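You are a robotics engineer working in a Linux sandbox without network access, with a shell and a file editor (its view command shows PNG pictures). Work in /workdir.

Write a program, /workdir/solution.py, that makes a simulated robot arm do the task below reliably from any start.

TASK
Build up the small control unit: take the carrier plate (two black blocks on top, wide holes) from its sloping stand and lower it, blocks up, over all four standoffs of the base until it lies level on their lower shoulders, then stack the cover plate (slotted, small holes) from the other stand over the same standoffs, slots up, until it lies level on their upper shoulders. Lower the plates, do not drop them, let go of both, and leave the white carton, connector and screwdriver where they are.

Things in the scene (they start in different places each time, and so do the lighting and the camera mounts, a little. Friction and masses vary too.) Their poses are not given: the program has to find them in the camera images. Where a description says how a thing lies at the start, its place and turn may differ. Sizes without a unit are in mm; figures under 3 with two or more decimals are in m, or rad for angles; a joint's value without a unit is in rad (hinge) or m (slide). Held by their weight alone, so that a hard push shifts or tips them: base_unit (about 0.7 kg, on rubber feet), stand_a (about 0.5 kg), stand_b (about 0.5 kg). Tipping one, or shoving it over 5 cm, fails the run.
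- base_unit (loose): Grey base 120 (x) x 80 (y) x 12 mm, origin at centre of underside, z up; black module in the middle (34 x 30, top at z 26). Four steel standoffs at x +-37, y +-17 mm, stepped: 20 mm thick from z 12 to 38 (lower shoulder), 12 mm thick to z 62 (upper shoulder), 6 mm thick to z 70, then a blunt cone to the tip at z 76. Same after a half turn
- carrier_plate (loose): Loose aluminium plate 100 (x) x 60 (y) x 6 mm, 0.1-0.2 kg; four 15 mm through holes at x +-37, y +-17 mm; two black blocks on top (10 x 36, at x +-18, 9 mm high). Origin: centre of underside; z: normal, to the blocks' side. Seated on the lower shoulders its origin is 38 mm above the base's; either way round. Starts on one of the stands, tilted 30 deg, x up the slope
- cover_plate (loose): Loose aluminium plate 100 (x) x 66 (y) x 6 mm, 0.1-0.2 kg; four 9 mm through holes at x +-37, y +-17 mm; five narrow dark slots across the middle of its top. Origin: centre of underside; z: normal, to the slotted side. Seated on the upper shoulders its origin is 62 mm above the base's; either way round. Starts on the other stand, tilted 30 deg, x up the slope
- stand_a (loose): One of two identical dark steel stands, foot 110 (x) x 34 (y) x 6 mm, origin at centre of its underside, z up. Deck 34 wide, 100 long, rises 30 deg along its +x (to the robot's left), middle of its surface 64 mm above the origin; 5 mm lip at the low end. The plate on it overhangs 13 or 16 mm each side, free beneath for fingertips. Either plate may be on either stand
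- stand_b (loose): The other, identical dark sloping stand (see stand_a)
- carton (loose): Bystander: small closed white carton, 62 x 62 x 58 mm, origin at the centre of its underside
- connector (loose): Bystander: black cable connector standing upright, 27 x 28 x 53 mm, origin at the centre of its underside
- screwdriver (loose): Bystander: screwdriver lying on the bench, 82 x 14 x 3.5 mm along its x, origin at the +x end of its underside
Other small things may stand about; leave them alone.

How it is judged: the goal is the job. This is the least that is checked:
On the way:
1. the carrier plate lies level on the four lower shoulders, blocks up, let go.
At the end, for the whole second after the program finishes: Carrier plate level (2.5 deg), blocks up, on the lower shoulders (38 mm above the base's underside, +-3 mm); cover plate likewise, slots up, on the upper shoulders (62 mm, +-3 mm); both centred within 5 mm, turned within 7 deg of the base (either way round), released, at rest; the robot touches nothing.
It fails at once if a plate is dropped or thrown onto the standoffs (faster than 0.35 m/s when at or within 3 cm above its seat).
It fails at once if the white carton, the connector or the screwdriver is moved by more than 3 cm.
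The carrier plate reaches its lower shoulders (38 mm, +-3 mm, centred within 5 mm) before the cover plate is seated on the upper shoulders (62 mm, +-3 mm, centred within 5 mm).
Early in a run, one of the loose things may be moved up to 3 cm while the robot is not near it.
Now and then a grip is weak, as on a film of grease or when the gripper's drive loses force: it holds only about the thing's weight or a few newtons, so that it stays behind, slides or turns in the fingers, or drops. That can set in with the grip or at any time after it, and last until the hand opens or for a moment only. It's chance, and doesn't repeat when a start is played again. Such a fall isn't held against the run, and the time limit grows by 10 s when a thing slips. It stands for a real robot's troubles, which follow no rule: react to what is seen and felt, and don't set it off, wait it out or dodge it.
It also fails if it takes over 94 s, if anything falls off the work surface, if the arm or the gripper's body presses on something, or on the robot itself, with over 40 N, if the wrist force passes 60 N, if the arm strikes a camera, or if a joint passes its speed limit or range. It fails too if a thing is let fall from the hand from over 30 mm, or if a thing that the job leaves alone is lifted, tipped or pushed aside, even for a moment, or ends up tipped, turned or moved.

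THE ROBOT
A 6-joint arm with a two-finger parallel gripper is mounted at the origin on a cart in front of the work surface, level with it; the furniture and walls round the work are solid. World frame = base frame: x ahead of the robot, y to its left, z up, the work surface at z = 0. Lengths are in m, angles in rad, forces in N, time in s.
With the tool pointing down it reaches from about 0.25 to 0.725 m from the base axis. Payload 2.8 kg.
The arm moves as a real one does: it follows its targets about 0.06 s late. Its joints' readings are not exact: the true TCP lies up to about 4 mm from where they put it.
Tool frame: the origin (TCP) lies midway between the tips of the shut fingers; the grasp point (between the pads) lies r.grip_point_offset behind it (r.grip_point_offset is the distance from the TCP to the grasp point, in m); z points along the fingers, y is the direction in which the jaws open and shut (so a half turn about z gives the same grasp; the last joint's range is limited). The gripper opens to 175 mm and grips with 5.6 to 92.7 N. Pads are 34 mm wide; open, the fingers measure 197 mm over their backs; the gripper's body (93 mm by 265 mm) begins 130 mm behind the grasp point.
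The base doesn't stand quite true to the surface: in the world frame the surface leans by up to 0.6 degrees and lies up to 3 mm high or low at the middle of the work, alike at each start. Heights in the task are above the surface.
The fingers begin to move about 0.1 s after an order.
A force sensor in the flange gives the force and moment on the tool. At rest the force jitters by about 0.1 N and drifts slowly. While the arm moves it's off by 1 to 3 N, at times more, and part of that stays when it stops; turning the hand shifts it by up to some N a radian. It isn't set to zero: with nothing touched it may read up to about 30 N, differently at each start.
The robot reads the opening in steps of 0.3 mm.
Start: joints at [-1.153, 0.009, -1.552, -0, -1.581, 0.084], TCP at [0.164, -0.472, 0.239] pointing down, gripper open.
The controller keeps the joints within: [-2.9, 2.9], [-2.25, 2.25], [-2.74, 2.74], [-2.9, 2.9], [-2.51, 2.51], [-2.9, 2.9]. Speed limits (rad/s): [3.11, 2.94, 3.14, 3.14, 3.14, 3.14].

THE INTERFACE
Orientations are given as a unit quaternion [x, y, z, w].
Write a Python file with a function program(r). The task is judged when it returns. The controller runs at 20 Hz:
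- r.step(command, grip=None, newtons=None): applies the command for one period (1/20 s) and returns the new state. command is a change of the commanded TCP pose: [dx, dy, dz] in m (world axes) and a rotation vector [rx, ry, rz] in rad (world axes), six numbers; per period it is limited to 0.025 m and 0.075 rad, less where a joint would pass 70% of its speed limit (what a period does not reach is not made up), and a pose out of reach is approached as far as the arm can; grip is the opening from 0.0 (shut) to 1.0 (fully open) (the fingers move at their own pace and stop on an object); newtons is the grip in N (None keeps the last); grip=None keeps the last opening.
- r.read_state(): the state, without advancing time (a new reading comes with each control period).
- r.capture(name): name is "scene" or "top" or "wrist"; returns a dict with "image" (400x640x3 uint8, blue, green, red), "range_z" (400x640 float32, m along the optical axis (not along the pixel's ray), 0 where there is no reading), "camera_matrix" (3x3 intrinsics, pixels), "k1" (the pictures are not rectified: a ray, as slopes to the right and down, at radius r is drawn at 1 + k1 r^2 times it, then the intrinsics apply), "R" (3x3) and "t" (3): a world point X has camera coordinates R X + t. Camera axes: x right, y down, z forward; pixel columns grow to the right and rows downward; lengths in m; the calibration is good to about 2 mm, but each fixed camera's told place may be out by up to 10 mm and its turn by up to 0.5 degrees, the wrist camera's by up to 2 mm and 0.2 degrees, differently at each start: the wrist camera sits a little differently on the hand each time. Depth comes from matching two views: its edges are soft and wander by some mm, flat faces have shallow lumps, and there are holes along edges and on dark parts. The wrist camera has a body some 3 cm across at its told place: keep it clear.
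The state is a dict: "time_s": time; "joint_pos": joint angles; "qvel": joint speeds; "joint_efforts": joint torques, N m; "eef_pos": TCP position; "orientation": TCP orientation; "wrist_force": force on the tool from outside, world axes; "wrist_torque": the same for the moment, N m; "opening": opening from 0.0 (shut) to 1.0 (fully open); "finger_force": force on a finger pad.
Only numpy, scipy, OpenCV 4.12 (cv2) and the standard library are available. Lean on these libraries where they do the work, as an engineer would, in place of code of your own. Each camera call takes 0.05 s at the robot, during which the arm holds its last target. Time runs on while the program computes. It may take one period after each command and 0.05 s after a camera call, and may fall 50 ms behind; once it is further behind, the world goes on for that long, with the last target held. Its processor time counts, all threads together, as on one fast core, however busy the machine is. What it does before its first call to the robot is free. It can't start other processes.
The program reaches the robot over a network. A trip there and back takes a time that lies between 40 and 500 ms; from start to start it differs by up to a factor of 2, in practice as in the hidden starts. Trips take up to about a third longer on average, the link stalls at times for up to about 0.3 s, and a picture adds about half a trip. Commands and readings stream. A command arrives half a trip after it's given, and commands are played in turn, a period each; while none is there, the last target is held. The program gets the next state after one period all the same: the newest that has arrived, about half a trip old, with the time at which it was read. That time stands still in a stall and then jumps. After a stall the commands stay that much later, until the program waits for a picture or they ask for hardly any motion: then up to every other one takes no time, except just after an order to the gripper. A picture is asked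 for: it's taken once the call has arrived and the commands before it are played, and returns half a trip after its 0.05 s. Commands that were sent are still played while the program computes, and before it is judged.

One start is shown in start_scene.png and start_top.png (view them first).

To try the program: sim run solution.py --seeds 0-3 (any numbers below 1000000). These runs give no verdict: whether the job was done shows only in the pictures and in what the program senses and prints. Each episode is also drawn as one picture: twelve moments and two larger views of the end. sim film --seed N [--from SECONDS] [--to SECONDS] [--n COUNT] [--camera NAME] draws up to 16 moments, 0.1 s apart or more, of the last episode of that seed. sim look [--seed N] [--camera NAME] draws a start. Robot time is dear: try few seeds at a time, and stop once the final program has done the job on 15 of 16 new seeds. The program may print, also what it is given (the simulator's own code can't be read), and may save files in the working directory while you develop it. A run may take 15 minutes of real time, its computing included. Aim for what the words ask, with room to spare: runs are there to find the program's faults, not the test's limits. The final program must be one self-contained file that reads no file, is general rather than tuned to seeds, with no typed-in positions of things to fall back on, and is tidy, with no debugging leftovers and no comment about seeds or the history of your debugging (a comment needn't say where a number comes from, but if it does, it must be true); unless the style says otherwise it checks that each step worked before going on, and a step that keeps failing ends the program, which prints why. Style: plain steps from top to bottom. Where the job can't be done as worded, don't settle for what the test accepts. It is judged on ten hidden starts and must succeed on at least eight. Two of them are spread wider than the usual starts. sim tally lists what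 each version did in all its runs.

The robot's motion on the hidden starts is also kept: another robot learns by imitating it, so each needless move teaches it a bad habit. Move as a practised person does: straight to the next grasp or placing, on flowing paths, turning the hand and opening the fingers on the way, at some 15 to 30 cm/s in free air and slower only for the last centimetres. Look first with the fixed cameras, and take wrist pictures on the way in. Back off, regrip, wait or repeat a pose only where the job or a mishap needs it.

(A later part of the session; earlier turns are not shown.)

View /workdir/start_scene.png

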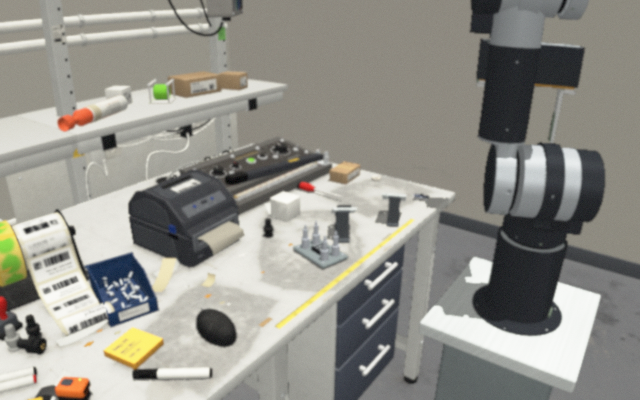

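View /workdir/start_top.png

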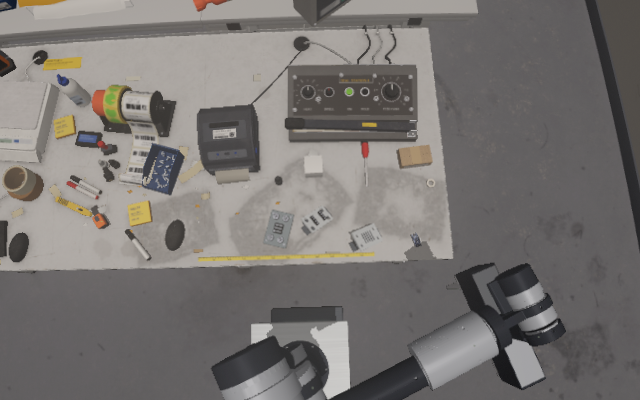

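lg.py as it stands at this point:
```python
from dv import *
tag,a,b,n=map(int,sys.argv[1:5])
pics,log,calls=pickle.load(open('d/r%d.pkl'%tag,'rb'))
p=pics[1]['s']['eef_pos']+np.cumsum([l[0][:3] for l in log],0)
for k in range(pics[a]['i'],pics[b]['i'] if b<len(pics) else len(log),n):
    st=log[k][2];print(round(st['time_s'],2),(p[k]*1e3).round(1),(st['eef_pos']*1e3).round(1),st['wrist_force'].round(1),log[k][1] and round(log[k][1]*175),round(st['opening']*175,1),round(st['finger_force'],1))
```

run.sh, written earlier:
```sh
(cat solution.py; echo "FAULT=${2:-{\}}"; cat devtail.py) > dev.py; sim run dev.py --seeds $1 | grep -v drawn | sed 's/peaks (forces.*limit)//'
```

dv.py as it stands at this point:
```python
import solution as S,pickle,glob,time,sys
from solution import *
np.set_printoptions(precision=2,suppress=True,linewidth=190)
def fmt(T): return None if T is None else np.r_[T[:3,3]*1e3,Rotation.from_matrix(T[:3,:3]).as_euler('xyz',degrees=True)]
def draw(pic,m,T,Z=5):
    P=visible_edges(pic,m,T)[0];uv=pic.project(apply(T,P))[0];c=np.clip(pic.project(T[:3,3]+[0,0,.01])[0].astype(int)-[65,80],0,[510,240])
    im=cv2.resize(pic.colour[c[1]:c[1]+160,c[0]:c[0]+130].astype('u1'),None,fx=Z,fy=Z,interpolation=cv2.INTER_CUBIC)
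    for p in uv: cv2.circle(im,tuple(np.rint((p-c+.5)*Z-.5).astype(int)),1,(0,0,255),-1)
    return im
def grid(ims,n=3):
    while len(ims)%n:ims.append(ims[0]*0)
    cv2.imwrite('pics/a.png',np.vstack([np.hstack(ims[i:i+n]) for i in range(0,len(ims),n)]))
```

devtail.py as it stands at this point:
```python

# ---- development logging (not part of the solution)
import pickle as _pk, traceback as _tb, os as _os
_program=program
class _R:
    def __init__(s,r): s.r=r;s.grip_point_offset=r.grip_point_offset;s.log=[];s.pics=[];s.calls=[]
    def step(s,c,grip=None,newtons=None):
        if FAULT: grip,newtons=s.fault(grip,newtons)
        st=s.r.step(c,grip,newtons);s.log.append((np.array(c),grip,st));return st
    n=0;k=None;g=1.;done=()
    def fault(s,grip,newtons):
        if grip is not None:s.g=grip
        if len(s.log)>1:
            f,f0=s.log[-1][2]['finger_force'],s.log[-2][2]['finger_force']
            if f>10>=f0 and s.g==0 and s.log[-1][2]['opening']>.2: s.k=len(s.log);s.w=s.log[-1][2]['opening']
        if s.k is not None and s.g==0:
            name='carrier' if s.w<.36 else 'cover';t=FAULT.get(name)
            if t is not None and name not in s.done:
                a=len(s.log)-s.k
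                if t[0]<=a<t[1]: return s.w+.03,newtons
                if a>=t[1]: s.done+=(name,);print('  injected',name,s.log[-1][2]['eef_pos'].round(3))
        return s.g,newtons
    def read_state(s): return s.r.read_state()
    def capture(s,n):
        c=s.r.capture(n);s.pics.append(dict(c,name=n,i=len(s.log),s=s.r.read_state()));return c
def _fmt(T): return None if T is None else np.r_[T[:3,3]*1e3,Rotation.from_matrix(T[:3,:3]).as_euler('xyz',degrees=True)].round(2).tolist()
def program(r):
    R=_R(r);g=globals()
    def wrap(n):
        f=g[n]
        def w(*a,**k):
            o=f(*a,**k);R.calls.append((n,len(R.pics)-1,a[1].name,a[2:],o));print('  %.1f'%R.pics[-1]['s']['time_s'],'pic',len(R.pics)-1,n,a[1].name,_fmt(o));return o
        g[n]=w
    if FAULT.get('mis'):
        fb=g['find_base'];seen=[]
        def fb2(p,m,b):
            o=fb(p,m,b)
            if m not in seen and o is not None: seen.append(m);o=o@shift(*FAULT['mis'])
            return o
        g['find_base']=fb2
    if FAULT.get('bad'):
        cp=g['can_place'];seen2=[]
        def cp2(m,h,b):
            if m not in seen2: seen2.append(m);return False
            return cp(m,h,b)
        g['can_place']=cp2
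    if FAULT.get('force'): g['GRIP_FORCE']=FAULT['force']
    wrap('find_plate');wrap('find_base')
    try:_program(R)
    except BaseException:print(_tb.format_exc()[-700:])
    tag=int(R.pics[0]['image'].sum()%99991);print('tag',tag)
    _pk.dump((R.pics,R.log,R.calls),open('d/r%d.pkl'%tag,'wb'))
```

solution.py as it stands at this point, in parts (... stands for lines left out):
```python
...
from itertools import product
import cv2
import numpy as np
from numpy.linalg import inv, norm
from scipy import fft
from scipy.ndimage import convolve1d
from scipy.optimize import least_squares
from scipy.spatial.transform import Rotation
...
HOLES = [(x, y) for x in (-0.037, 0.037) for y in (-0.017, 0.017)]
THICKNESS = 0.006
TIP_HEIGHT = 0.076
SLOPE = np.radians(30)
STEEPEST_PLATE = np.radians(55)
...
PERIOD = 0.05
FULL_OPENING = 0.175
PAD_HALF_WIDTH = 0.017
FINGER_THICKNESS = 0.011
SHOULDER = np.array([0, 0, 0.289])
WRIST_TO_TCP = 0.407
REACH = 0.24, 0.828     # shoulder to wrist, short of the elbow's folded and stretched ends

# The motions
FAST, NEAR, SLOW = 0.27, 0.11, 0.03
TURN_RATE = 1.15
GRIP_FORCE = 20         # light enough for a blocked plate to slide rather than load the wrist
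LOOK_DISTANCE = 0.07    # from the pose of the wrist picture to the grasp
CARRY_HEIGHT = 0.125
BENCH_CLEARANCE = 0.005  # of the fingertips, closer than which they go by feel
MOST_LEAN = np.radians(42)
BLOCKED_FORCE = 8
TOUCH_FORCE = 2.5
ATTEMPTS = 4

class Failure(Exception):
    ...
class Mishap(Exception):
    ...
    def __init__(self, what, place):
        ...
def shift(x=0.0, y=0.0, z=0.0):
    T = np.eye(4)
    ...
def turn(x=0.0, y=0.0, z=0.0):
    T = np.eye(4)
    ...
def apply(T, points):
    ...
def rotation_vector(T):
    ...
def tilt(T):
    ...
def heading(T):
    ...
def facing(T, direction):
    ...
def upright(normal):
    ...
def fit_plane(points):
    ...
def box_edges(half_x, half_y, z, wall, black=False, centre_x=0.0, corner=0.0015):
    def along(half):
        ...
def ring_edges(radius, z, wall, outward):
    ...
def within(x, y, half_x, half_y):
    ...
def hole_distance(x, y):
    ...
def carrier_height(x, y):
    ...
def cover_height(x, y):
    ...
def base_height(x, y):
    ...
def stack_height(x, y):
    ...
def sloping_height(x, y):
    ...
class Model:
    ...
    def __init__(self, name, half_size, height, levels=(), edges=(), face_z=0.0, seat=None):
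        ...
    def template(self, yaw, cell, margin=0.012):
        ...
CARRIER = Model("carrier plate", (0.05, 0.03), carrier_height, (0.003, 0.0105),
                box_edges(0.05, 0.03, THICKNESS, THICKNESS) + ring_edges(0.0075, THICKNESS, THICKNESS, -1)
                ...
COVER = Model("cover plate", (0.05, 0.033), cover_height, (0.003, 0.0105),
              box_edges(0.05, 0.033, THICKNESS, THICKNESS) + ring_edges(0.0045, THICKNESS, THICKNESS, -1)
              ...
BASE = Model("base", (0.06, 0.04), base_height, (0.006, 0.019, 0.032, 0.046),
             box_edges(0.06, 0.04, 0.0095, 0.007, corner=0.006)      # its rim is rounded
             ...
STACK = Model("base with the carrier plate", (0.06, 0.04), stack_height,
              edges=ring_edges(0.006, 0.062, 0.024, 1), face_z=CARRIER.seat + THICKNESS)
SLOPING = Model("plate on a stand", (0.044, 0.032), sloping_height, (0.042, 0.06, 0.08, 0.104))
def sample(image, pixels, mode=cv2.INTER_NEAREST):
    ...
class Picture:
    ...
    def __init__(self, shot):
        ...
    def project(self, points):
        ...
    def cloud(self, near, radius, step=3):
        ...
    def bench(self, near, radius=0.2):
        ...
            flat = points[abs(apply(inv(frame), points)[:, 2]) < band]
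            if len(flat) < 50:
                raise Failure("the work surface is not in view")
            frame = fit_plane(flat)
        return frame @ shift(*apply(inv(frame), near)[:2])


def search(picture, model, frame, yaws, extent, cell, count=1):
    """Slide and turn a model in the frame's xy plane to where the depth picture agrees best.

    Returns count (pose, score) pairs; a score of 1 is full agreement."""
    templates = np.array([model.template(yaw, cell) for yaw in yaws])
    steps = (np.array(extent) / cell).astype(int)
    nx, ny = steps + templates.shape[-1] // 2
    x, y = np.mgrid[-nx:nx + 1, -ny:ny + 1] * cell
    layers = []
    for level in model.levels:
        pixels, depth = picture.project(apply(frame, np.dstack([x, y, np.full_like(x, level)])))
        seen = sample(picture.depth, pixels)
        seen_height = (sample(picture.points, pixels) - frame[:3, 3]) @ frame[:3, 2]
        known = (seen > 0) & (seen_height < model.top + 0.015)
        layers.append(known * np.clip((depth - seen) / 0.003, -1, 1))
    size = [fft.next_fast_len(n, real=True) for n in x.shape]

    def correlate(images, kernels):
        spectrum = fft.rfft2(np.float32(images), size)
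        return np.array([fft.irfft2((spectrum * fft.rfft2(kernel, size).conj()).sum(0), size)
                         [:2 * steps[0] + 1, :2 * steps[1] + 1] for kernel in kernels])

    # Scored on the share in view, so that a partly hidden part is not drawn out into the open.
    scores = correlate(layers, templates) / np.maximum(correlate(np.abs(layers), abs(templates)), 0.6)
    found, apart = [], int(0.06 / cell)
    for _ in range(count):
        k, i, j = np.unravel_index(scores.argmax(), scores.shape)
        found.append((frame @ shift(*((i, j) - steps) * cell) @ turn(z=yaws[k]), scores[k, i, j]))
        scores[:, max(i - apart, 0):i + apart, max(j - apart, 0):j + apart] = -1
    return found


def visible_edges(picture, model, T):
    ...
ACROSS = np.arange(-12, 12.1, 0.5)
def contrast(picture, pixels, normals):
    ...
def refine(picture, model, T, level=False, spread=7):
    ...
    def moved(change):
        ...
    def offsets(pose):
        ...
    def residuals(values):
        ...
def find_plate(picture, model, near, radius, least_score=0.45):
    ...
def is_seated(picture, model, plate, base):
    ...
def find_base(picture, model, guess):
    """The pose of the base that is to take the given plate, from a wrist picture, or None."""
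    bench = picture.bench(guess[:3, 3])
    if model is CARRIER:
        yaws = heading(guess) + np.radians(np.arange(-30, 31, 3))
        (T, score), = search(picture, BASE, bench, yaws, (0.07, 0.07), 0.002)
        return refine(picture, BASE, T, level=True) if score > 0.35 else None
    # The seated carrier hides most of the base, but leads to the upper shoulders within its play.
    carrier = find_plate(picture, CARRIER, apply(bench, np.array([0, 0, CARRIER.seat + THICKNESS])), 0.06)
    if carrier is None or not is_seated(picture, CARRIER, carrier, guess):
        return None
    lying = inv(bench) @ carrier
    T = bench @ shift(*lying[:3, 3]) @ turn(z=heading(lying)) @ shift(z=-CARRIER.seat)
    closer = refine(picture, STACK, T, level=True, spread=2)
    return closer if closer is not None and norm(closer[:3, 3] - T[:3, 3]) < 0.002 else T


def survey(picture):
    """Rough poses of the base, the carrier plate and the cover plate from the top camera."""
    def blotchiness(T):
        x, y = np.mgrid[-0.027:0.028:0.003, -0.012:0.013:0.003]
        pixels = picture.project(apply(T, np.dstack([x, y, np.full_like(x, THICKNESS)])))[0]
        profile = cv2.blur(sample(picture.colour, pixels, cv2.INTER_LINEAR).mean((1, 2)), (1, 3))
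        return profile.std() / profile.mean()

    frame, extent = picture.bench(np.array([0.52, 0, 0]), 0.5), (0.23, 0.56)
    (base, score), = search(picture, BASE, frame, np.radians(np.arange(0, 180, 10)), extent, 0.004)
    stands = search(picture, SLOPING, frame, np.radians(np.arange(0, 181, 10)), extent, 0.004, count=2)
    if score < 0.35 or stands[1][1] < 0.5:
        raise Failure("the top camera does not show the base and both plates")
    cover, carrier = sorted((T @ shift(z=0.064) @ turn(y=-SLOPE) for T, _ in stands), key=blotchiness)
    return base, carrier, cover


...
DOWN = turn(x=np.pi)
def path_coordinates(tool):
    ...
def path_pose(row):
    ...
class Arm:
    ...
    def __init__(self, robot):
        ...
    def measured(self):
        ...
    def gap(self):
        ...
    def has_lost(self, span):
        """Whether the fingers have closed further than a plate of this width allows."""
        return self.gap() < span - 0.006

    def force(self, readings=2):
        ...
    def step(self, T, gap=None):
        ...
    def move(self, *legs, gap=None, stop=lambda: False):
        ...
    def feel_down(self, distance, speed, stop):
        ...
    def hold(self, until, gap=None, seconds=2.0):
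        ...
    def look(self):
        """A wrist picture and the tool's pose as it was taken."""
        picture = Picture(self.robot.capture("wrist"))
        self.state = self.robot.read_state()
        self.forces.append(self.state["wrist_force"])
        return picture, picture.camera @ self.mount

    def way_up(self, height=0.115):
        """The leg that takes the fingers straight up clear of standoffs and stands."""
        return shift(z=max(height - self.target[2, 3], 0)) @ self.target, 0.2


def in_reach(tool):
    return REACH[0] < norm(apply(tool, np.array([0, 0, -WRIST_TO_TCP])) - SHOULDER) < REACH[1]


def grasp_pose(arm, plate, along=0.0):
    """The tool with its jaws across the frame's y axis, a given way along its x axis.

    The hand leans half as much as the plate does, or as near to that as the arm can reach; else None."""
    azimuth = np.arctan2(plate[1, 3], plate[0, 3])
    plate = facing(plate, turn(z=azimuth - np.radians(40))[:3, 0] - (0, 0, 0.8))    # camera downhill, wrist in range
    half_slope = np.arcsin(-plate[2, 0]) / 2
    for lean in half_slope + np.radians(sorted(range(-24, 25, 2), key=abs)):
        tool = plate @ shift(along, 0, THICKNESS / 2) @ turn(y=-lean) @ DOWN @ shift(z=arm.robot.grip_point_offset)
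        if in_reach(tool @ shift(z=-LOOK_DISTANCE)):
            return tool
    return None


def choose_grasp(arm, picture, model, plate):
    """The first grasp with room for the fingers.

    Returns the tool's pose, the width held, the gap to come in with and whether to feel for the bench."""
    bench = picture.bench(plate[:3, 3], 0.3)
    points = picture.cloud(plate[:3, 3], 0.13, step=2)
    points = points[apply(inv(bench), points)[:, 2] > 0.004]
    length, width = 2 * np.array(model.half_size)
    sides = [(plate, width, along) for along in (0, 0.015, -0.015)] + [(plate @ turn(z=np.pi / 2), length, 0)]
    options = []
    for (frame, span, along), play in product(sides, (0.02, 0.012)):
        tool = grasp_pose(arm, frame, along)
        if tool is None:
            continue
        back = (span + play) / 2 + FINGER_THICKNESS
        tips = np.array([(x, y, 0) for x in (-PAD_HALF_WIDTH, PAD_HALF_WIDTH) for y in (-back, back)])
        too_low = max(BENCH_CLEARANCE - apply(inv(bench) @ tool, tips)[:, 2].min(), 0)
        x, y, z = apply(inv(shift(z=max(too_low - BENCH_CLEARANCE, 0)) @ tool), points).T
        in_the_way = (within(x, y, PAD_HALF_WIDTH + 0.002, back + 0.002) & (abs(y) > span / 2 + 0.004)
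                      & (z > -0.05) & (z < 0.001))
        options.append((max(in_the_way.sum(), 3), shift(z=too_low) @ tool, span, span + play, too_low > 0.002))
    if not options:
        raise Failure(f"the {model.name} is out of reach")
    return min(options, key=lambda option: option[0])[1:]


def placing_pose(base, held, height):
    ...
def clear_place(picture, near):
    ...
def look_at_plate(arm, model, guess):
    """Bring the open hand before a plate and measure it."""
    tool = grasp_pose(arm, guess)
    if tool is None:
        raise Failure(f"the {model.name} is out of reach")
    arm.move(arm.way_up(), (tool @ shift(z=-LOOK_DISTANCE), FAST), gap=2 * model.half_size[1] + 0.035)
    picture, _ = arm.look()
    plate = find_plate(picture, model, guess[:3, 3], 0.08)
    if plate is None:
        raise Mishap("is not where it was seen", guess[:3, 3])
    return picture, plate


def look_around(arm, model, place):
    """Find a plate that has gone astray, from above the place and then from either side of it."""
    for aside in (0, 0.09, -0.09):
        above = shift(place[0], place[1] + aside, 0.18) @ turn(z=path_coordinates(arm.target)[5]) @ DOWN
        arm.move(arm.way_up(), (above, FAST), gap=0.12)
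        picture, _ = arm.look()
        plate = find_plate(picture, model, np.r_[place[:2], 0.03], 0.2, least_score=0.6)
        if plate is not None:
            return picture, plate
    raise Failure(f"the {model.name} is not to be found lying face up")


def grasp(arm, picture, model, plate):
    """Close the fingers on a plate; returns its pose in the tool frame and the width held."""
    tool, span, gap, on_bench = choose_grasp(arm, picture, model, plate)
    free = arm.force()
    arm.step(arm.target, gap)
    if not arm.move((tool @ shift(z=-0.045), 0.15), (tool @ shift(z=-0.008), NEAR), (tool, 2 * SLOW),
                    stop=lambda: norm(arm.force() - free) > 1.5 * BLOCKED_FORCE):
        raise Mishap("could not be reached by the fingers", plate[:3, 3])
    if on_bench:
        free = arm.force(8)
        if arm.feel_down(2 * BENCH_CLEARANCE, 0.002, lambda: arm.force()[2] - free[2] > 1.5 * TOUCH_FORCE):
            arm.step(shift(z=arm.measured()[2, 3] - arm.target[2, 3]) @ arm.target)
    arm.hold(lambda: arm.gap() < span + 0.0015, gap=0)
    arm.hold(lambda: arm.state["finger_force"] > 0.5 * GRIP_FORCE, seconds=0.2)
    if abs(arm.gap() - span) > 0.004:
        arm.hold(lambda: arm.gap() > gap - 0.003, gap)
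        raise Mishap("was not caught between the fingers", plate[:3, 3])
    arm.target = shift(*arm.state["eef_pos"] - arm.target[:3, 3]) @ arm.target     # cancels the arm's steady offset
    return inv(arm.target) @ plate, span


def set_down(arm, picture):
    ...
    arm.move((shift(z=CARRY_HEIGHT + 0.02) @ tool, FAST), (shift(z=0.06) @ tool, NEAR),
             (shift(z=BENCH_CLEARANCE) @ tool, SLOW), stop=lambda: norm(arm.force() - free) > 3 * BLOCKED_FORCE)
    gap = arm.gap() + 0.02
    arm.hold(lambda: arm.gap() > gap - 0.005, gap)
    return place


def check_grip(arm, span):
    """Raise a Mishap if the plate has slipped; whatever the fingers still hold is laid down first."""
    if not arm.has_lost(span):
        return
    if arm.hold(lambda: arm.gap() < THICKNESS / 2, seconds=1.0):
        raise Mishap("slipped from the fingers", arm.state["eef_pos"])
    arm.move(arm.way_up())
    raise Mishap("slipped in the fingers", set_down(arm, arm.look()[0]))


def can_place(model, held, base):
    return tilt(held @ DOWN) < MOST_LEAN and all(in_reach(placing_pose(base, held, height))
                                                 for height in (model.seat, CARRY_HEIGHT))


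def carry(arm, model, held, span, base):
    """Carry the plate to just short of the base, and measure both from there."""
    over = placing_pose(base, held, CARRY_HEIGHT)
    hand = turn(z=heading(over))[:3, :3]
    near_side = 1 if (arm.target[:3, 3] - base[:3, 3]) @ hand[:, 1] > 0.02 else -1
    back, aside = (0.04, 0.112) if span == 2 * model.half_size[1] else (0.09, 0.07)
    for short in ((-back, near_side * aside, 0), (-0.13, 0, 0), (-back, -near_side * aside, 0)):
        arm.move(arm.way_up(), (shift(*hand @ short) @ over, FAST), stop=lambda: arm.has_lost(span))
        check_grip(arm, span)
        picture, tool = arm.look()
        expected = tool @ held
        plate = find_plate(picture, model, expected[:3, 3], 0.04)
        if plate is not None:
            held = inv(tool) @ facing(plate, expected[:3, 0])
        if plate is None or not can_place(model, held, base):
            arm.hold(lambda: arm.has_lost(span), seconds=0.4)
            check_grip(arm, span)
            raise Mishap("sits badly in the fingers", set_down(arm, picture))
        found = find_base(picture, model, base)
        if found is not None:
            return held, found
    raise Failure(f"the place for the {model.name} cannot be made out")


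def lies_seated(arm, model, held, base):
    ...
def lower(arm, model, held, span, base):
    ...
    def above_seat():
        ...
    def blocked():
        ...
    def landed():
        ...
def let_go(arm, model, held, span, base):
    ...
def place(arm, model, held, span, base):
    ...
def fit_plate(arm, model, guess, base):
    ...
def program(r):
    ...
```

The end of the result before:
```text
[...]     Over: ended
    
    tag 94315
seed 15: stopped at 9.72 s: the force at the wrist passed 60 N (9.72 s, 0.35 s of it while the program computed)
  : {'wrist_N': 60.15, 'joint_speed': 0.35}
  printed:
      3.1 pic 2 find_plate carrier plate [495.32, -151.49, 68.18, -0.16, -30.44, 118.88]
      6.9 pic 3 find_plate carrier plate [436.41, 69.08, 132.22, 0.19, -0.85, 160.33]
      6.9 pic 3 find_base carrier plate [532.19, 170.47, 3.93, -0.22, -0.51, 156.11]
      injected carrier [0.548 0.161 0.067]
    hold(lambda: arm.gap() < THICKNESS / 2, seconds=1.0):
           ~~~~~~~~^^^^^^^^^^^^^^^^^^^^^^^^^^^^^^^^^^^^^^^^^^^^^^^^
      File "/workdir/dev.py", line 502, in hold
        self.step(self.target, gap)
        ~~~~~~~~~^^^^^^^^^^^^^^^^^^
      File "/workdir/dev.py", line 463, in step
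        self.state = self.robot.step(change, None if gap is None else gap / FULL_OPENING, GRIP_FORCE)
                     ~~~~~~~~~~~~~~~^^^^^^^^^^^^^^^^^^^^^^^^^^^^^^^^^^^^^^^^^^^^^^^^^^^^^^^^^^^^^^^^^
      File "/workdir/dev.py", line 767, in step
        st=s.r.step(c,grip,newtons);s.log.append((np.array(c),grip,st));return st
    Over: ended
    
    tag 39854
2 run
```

```bash
cd /workdir; python3 lg.py 94315 9 10 2 | head -16;  python3 lg.py 94315 10 99 2 | tail -8; python3 lg.py 39854 3 99 3 | tail -14
cat > t.py <<'E'
from dv import *
src=open('solution.py').read().replace("    if not options:","    for o in options:print(o[0],fmt(o[1]),o[2:])\n    if not options:").replace("np.maximum(correlate(np.abs(layers), abs(templates)), 0.6)","np.maximum(correlate(np.abs(layers), abs(templates)), FL)");FL=.6;exec(src)
class a:
    class robot: grip_point_offset=.0115
pics,log,calls=pickle.load(open('d/r94315.pkl','rb'))
c=[c for c in calls if c[1]==9][0];choose_grasp(a,Picture(pics[9]),COVER,c[-1])
cv2.imwrite('pics/a.png',np.hstack([cv2.resize(pics[i]['image'][60:310,160:480],None,fx=2.5,fy=2.5) for i in(9,10)]))
FL=1
for f in sorted(glob.glob('d/r*.pkl')):
    p=Picture(pickle.load(open(f,'rb'))[0][0]);fr=p.bench(np.array([.52,0,0]),.5)
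    b2=search(p,BASE,fr,np.radians(np.arange(0,180,10)),(.23,.56),.004,2)
    s3=search(p,SLOPING,fr,np.radians(np.arange(0,181,10)),(.23,.56),.004,3)
    print(np.array([x[1] for x in b2]),b2[1][0][:2,3],np.array([x[1] for x in s3]),s3[2][0][:2,3])
E
python3 t.py
```

View /workdir/pics/a.png

```text
28.29 [557.9   5.3  72.8] [561.6   4.5  81. ] [ 0.5  8.3 43.5] 120 100.8 17.9
28.39 [557.9   5.3  72.7] [561.6   4.5  81. ] [ 0.5  8.6 43.5] 120 100.8 17.9
28.48 [557.9   5.4  72.4] [561.6   4.6  80.5] [ 5.   5.3 15.2] 120 105.2 6.3
28.58 [557.9   5.5  72.3] [560.2   4.7  77.7] [ 4.8  5.8 17.4] 120 117.8 7.9
28.68 [557.9   5.5  74.1] [560.6   4.6  77.3] [ 5.2  3.  16.4] 120 119.6 7.8
28.79 [557.9   5.5  81. ] [560.9   4.6  77.3] [ 6.6  2.3 16.4] 120 119.8 8.0
28.89 [557.9   5.7  94.7] [560.7   4.6  77.4] [ 7.7  0.3 10.7] 120 119.8 6.2
28.99 [557.7   6.4 115. ] [556.3   4.8  80.9] [ 2.6  2.  -4.1] 120 120.1 0.0
29.09 [557.4   7.9 138.4] [555.6   4.2  95.4] [ 2.3  2.5 -3.8] 120 120.1 0.0
29.19 [557.    9.5 159.2] [556.9   4.4 117.8] [ 5.1  1.5 -1.6] 120 120.1 0.0
29.27 [556.7  10.7 172.8] [557.2   5.6 138.1] [ 4.8  2.  -1.3] 120 120.1 0.0
29.39 [556.6  11.2 178.3] [557.4   8.6 163.1] [ 3.4  3.9 -0.5] 120 120.1 0.0
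29.47 [556.6  11.3 179.3] [557.4  10.5 173.5] [4.5 2.5 1.2] 120 120.1 0.0
30.08 [556.6  11.3 178.4] [556.6  11.1 180. ] [ 4.1  3.  -1.8] 120 120.1 0.0
30.17 [556.7  11.  173. ] [556.7  11.1 180. ] [ 4.1  3.  -1.9] 120 120.1 0.0
30.27 [556.9  10.3 159.6] [556.7  11.  180. ] [ 3.9  3.5 -1.3] 101 120.1 0.0
30.38 [557.2   9.1 138. ] [557.8  10.8 175.7] [2.9 2.8 1.5] 101 120.1 0.0
30.46 [557.6   7.8 113. ] [558.3  10.8 164. ] [3.5 1.8 1.9] 101 114.4 0.0
30.57 [557.9   6.7  91.8] [557.8   9.1 137.4] [ 4.4  1.9 -0.2] 101 102.3 0.0
30.68 [558.1   6.   78.9] [557.4   7.1 111.6] [ 4.9  1.6 -3.4] 101 101.1 0.0
30.77 [558.2   5.7  73.9] [556.8   5.4  91.5] [ 5.2  1.4 -4.8] 101 101.1 0.0
7.67 [506.8 117.  109.7] [483.2  90.  114.7] [-4.3 -2.5  1.3] 0.0 59.9 20.0
7.83 [526.6 138.3 105.1] [503.3 111.9 109.5] [-2.8 -2.   0.9] 0.0 59.9 20.0
7.97 [541.7 154.5  99.1] [522.2 132.2 105. ] [-3.4 -0.5  0.3] 0.0 59.9 20.0
8.12 [547.5 160.9  90.5] [539.8 151.2  98.7] [-3.3  1.1  1.5] 0.0 59.9 20.0
8.27 [548.1 161.6  81.2] [546.8 159.   90.8] [-2.3 -0.3  1.6] 0.0 59.9 20.0
8.42 [548.  161.6  74.5] [549.6 161.4  85.3] [-2.9 -1.4  2. ] 0.0 59.9 20.0
8.57 [548.  161.7  69.6] [548.7 161.2  77.6] [-2.9 -1.5  0.6] 0.0 59.9 20.0
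8.72 [547.9 161.7  65.2] [548.4 161.3  71.6] [-2.2 -0.6  1.5] 65 59.9 20.0
8.87 [547.9 161.7  60.7] [548.4 161.4  67.3] [-2.6 -1.2  3.1] 65 63.7 0.0
9.01 [547.9 161.8  56.2] [548.3 161.5  62.9] [-2.3 -1.4  2.7] 0.0 65.1 0.0
9.17 [547.9 161.8  51.7] [548.1 161.5  58. ] [-1.9 -1.3  2.3] 0.0 56.5 0.0
9.18 [547.8 161.8  47.2] [548.1 161.5  57.7] [-2.  -0.8  2.9] 0.0 55.0 0.0
9.47 [547.8 161.9  44.2] [548.3 161.5  54.4] [-15.1  -0.8  29.1] 0.0 33.4 24.5
9.62 [547.8 161.9  44.2] [548.8 161.6  54. ] [-26.    0.2  51.1] 0.0 33.7 28.3
338 [ 556.59   11.67   13.82 -173.92    0.18   13.36] (np.float64(0.066), np.float64(0.08600000000000001), np.True_)
282 [ 556.59   11.67   13.41 -173.92    0.18   13.36] (np.float64(0.066), np.float64(0.078), np.True_)
378 [ 571.18   15.14   13.77 -173.92    0.18   13.36] (np.float64(0.066), np.float64(0.08600000000000001), np.True_)
301 [ 571.18   15.14   13.36 -173.92    0.18   13.36] (np.float64(0.066), np.float64(0.078), np.True_)
191 [ 542.      8.2    13.87 -173.92    0.18   13.36] (np.float64(0.066), np.float64(0.08600000000000001), np.True_)
174 [ 542.      8.2    13.46 -173.92    0.18   13.36] (np.float64(0.066), np.float64(0.078), np.True_)
6 [556.69  11.07   9.36 179.64   3.04 -76.64] (np.float64(0.1), np.float64(0.12000000000000001), np.True_)
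6 [556.69  11.07   9.35 179.64   3.04 -76.64] (np.float64(0.1), np.float64(0.112), np.True_)
[0.71 0.46] [ 0.7  -0.42] [0.78 0.74 0.56] [0.64 0.19]
[0.6  0.49] [ 0.48 -0.02] [0.8  0.69 0.55] [0.65 0.24]
[0.69 0.44] [ 0.71 -0.42] [0.78 0.74 0.55] [0.65 0.24]
[0.68 0.46] [ 0.7  -0.43] [0.81 0.7  0.56] [0.64 0.18]
[0.64 0.48] [ 0.52 -0.03] [0.79 0.77 0.56] [0.64 0.2 ]
[0.64 0.48] [ 0.7  -0.42] [0.76 0.69 0.56] [0.64 0.24]
[0.71 0.47] [ 0.49 -0.08] [0.74 0.73 0.56] [0.64 0.18]
[0.67 0.47] [ 0.64 -0.14] [0.79 0.7  0.56] [0.64 0.24]
[0.69 0.48] [ 0.5  -0.14] [0.79 0.7  0.55] [0.64 0.2 ]
[0.63 0.48] [ 0.71 -0.42] [0.82 0.74 0.56] [0.65 0.24]
[0.67 0.47] [ 0.56 -0.13] [0.77 0.69 0.57] [0.65 0.24]
[0.65 0.49] [ 0.56 -0.16] [0.83 0.71 0.57] [0.63 0.19]
[0.75 0.45] [ 0.53 -0.2 ] [0.78 0.72 0.56] [0.65 0.19]
[0.64 0.48] [ 0.56 -0.1 ] [0.76 0.71 0.56] [0.64 0.24]
[0.69 0.46] [ 0.7  -0.41] [0.83 0.7  0.56] [0.64 0.25]
```

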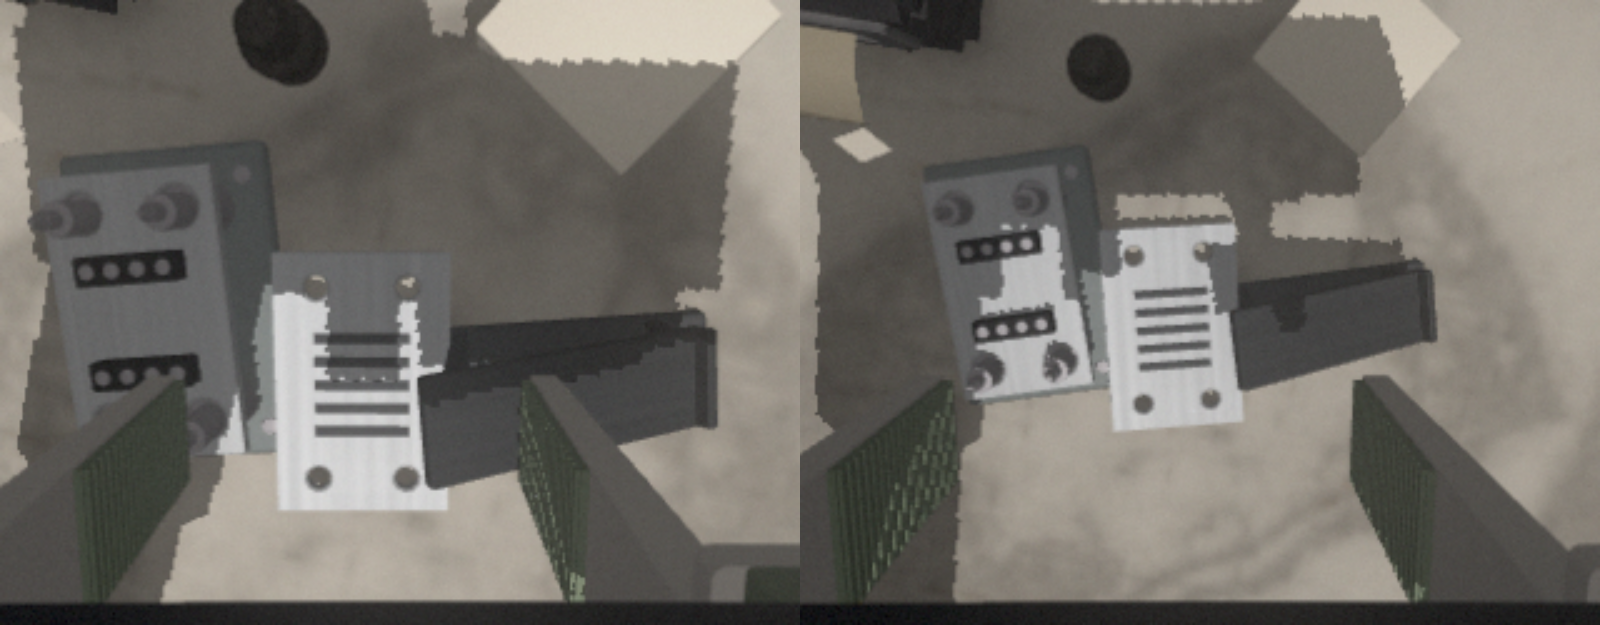

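```bash
cd /workdir; python3 - <<'E'
s=open('solution.py').read()
def rep(a,b,n=1):
    global s
    assert s.count(a)==n,a
    s=s.replace(a,b)
def between(a,b,new):
    global s
    i=s.index(a);j=s.index(b,i) if b else len(s)
    s=s[:i]+new+s[j:]
rep("extent, cell, count=1):","extent, cell, count=1, least_seen=0.6):")
rep("abs(templates)), 0.6)","abs(templates)), least_seen)")
rep('''    (base, score), = search(picture, BASE, frame, np.radians(np.arange(0, 180, 10)), extent, 0.004)
    stands = search(picture, SLOPING, frame, np.radians(np.arange(0, 181, 10)), extent, 0.004, count=2)
    if score < 0.35 or stands[1][1] < 0.5:
''','''    yaws = np.radians(np.arange(0, 180, 10))
    (base, score), = search(picture, BASE, frame, yaws, extent, 0.004, least_seen=1)
    stands = search(picture, SLOPING, frame, yaws, extent, 0.004, count=2, least_seen=1)
    if score < 0.4 or stands[1][1] < 0.58:
''')
rep("if score > 0.35 else","if score > 0.45 else")
rep("LOOK_DISTANCE = 0.07    # from the pose of the wrist picture to the grasp\n","SQUEEZE = 0.006         # the fingers are told to close this far past the plate's width, and no further\nCLEAR_HEIGHT = 0.118    # of the fingertips, over stands and standoffs\nLOOK_DISTANCE = 0.07    # from the pose of the wrist picture to the grasp\n")
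rep('''    def way_up(self, height=0.115):''','''    def way_up(self):''')
rep("max(height - self.target","max(CLEAR_HEIGHT - self.target")
rep("span - 0.006","span - 0.6 * SQUEEZE")
rep('''def grasp_pose(''','''def backed_off(tool, distance=LOOK_DISTANCE, height=CLEAR_HEIGHT):
    """The tool drawn back along its fingers by at least a distance, and to at least a height."""
    return tool @ shift(z=-max(distance, (tool[2, 3] - height) / tool[2, 2]))


def grasp_pose(''')
rep("if in_reach(tool @ shift(z=-LOOK_DISTANCE)):","if tilt(tool @ DOWN) < STEEPEST_PLATE and in_reach(tool) and in_reach(backed_off(tool)):")
rep("(tool @ shift(z=-LOOK_DISTANCE), FAST)","(backed_off(tool), FAST)")
rep('''    points = points[apply(inv(bench), points)[:, 2] > 0.004]
    length''','''    points = points[(apply(inv(bench), points)[:, 2] > 0.004) & (points[:, 2] < CLEAR_HEIGHT - 0.015)]
    length''')
rep('''        in_the_way = (within(x, y, PAD_HALF_WIDTH + 0.002, back + 0.002) & (abs(y) > span / 2 + 0.004)
                      & (z > -0.05) & (z < 0.001))
''','''        in_the_way = within(x, y, PAD_HALF_WIDTH + 0.002, back + 0.002) & (abs(y) > span / 2 + 0.004) & (z < 0.001)
''')
rep('''(tool @ shift(z=-0.045), 0.15), (tool @ shift(z=-0.008), NEAR), (tool, 2 * SLOW),
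''','''(backed_off(tool, 0.045, CLEAR_HEIGHT - 0.012), 0.15),
                    (tool @ shift(z=-0.008), NEAR), (tool, 2 * SLOW),
''')
rep("span + 0.0015, gap=0)","span + 0.0015, gap=span - SQUEEZE)")
rep("if abs(arm.gap() - span) > 0.004:","if abs(arm.gap() - span) > 0.003:")
between("def check_grip","def can_place",'''def check_grip(arm, span):
    if arm.has_lost(span):
        raise Mishap("slipped from the fingers", arm.state["eef_pos"])


''')
rep('''        if plate is not None:
            held = inv(tool) @ facing(plate, expected[:3, 0])
        if plate is None or not can_place(model, held, base):
''','''        held = None if plate is None else inv(tool) @ facing(plate, expected[:3, 0])
        if held is None or not can_place(model, held, base):
''')
rep('''    return tilt(held @ DOWN) < MOST_LEAN and all(in_reach(placing_pose(base, held, height))
                                                 for height in (model.seat, CARRY_HEIGHT))
''','''    """Whether the plate sits well enough in the fingers to be put on its shoulders."""
    return (tilt(held @ DOWN) < MOST_LEAN and norm(held[:3, 3]) < 0.04
            and all(in_reach(placing_pose(base, held, height)) for height in (model.seat, CARRY_HEIGHT)))
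''')
open('solution.py','w').write(s)
d=open('devtail.py').read()
d=d.replace("s.g==0 and s.log[-1][2]['opening']>.2","s.g<s.log[-1][2]['opening']-.02").replace("s.k is not None and s.g==0","s.k is not None and s.g<s.w")
open('devtail.py','w').write(d)
E
bash run.sh 14-15 "{'carrier':(64,70),'cover':(58,64)}"; python3 lg.py 39854 2 3 2 | sed -n 8,22p
```

```text
seed 14: ran (38.88 s, 5.44 s of it while the program computed)
  : {'wrist_N': 45.77, 'joint_speed': 0.49}
  printed:
      3.5 pic 2 find_plate carrier plate [583.11, -56.97, 67.46, 0.21, -30.21, 108.55]
      7.9 pic 3 find_plate carrier plate [544.63, -27.3, 130.53, 0.26, 0.59, 20.14]
      7.9 pic 3 find_base carrier plate [567.61, 86.19, 3.69, 0.24, 0.18, 18.18]
      injected carrier [0.571 0.088 0.091]
    The carrier plate slipped from the fingers.
      11.0 pic 4 find_plate carrier plate [553.5, 82.81, 55.23, 2.03, 42.96, 20.01]
      12.2 pic 5 find_plate carrier plate [553.46, 82.55, 55.69, 2.58, 43.28, 19.96]
      15.8 pic 6 find_plate carrier plate [544.59, -29.17, 131.93, -0.5, 0.03, 19.88]
      15.8 pic 6 find_base carrier plate [566.9, 85.8, 3.74, 0.25, 0.21, 18.34]
      20.6 pic 7 find_plate carrier plate [567.34, 85.68, 40.94, 0.46, 0.43, 18.3]
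      23.9 pic 8 find_plate cover plate [406.56, -411.75, 69.29, 0.04, -29.95, 97.14]
      28.2 pic 9 find_plate cover plate [566.17, -31.55, 129.04, 0.43, 0.13, 18.42]
      28.2 pic 9 find_plate carrier plate [567.89, 86.04, 41.66, 0.18, 0.48, 18.38]
      28.2 pic 9 find_base cover plate [566.86, 86.14, 3.69, 0.25, 0.18, 18.33]
      injected cover [0.568 0.047 0.108]
    The cover plate slipped from the fingers.
      30.9 pic 10 find_plate cover plate None
      33.1 pic 11 find_plate cover plate None
      36.3 pic 12 find_plate cover plate None
    Stopped: the cover plate is not to be found lying face up.
    tag 94315
seed 15: ran (22.53 s, 1.0 s of it while the program computed)
  : {'wrist_N': 35.47, 'joint_speed': 0.37}
  printed:
      3.1 pic 2 find_plate carrier plate [495.29, -151.47, 68.09, -0.17, -30.13, 118.83]
      7.1 pic 3 find_plate carrier plate [437.18, 66.51, 131.06, 0.34, -0.84, 159.84]
      7.1 pic 3 find_base carrier plate [532.07, 170.54, 3.86, -0.21, -0.53, 156.13]
      injected carrier [0.548 0.161 0.069]
    The carrier plate slipped from the fingers.
      10.9 pic 4 find_plate carrier plate [532.03, 171.05, 41.63, -0.15, -0.97, 155.55]
      13.5 pic 5 find_plate cover plate [451.66, -256.93, 68.56, 0.09, -30.28, 137.41]
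      17.5 pic 6 find_plate cover plate [436.21, 68.74, 130.72, -0.02, -0.87, 160.16]
      17.5 pic 6 find_plate carrier plate [533.1, 170.05, 41.64, -0.4, -0.53, 155.68]
      17.5 pic 6 find_base cover plate [532.46, 170.44, 3.72, -0.22, -0.53, 156.12]
      injected cover [0.532 0.163 0.093]
    The cover plate slipped from the fingers.
      20.5 pic 7 find_plate cover plate [533.38, 171.34, 65.71, 0.0, -0.61, 156.28]
    Both plates are seated.
    tag 39854
2 run
3.96 [ 503.9 -167.2   75.8] [ 505.8 -171.4   96.3] [-2.3 -1.8  3.5] 80 80.1 0.0
4.06 [ 502.7 -164.9   66.3] [ 504.5 -170.4   85.3] [-1.5 -1.3  3.2] 80 80.1 0.0
4.17 [ 501.7 -163.1   58.8] [ 502.7 -168.5   73.3] [-1.6 -1.3  2.4] 80 80.1 0.0
4.28 [ 501.1 -162.1   54.3] [ 501.7 -165.8   64.3] [-1.5 -1.6  2.8] 80 80.1 0.0
4.37 [ 500.9 -161.6   52.5] [ 501.1 -163.7   58. ] [-0.9 -1.8  2.4] 80 80.1 0.0
4.47 [ 500.9 -161.5   52.1] [ 500.9 -162.4   54.2] [-1.7 -1.1  2.8] 80 80.1 0.0
4.57 [ 500.9 -161.5   52.1] [ 501. -162.   53.] [-1.8 -1.1  2.4] 54 80.1 0.0
4.67 [ 500.9 -161.5   52.1] [ 501.1 -161.9   52.8] [-1.9 -1.3  3.1] 54 80.1 0.0
4.77 [ 500.9 -161.5   52.1] [ 501.1 -162.    52.8] [-1.7 -1.1  2.8] 54 78.9 0.0
4.88 [ 500.9 -161.5   52.1] [ 501.2 -161.9   52.8] [-2.1 -2.4  3.4] 54 60.2 1.8
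4.97 [ 500.9 -161.5   52.2] [ 501.2 -161.9   52.8] [-1.3 -1.8  3.6] 54 59.9 20.0
5.08 [ 500.9 -161.5   54.1] [ 501.2 -161.9   52.8] [-1.2 -1.7  3.6] 54 59.9 20.0
5.17 [ 500.9 -161.5   60.8] [ 501.2 -161.9   52.8] [-1.3 -1.6  3.5] 54 59.9 20.0
5.27 [ 500.8 -161.5   74. ] [ 501.  -161.9   52.9] [ 0.3 -2.8  2.3] 54 59.9 20.0
5.38 [ 500.5 -159.8   90.9] [ 498.6 -160.8   59.2] [-1.6 -1.4 -0.1] 54 59.9 20.0
```

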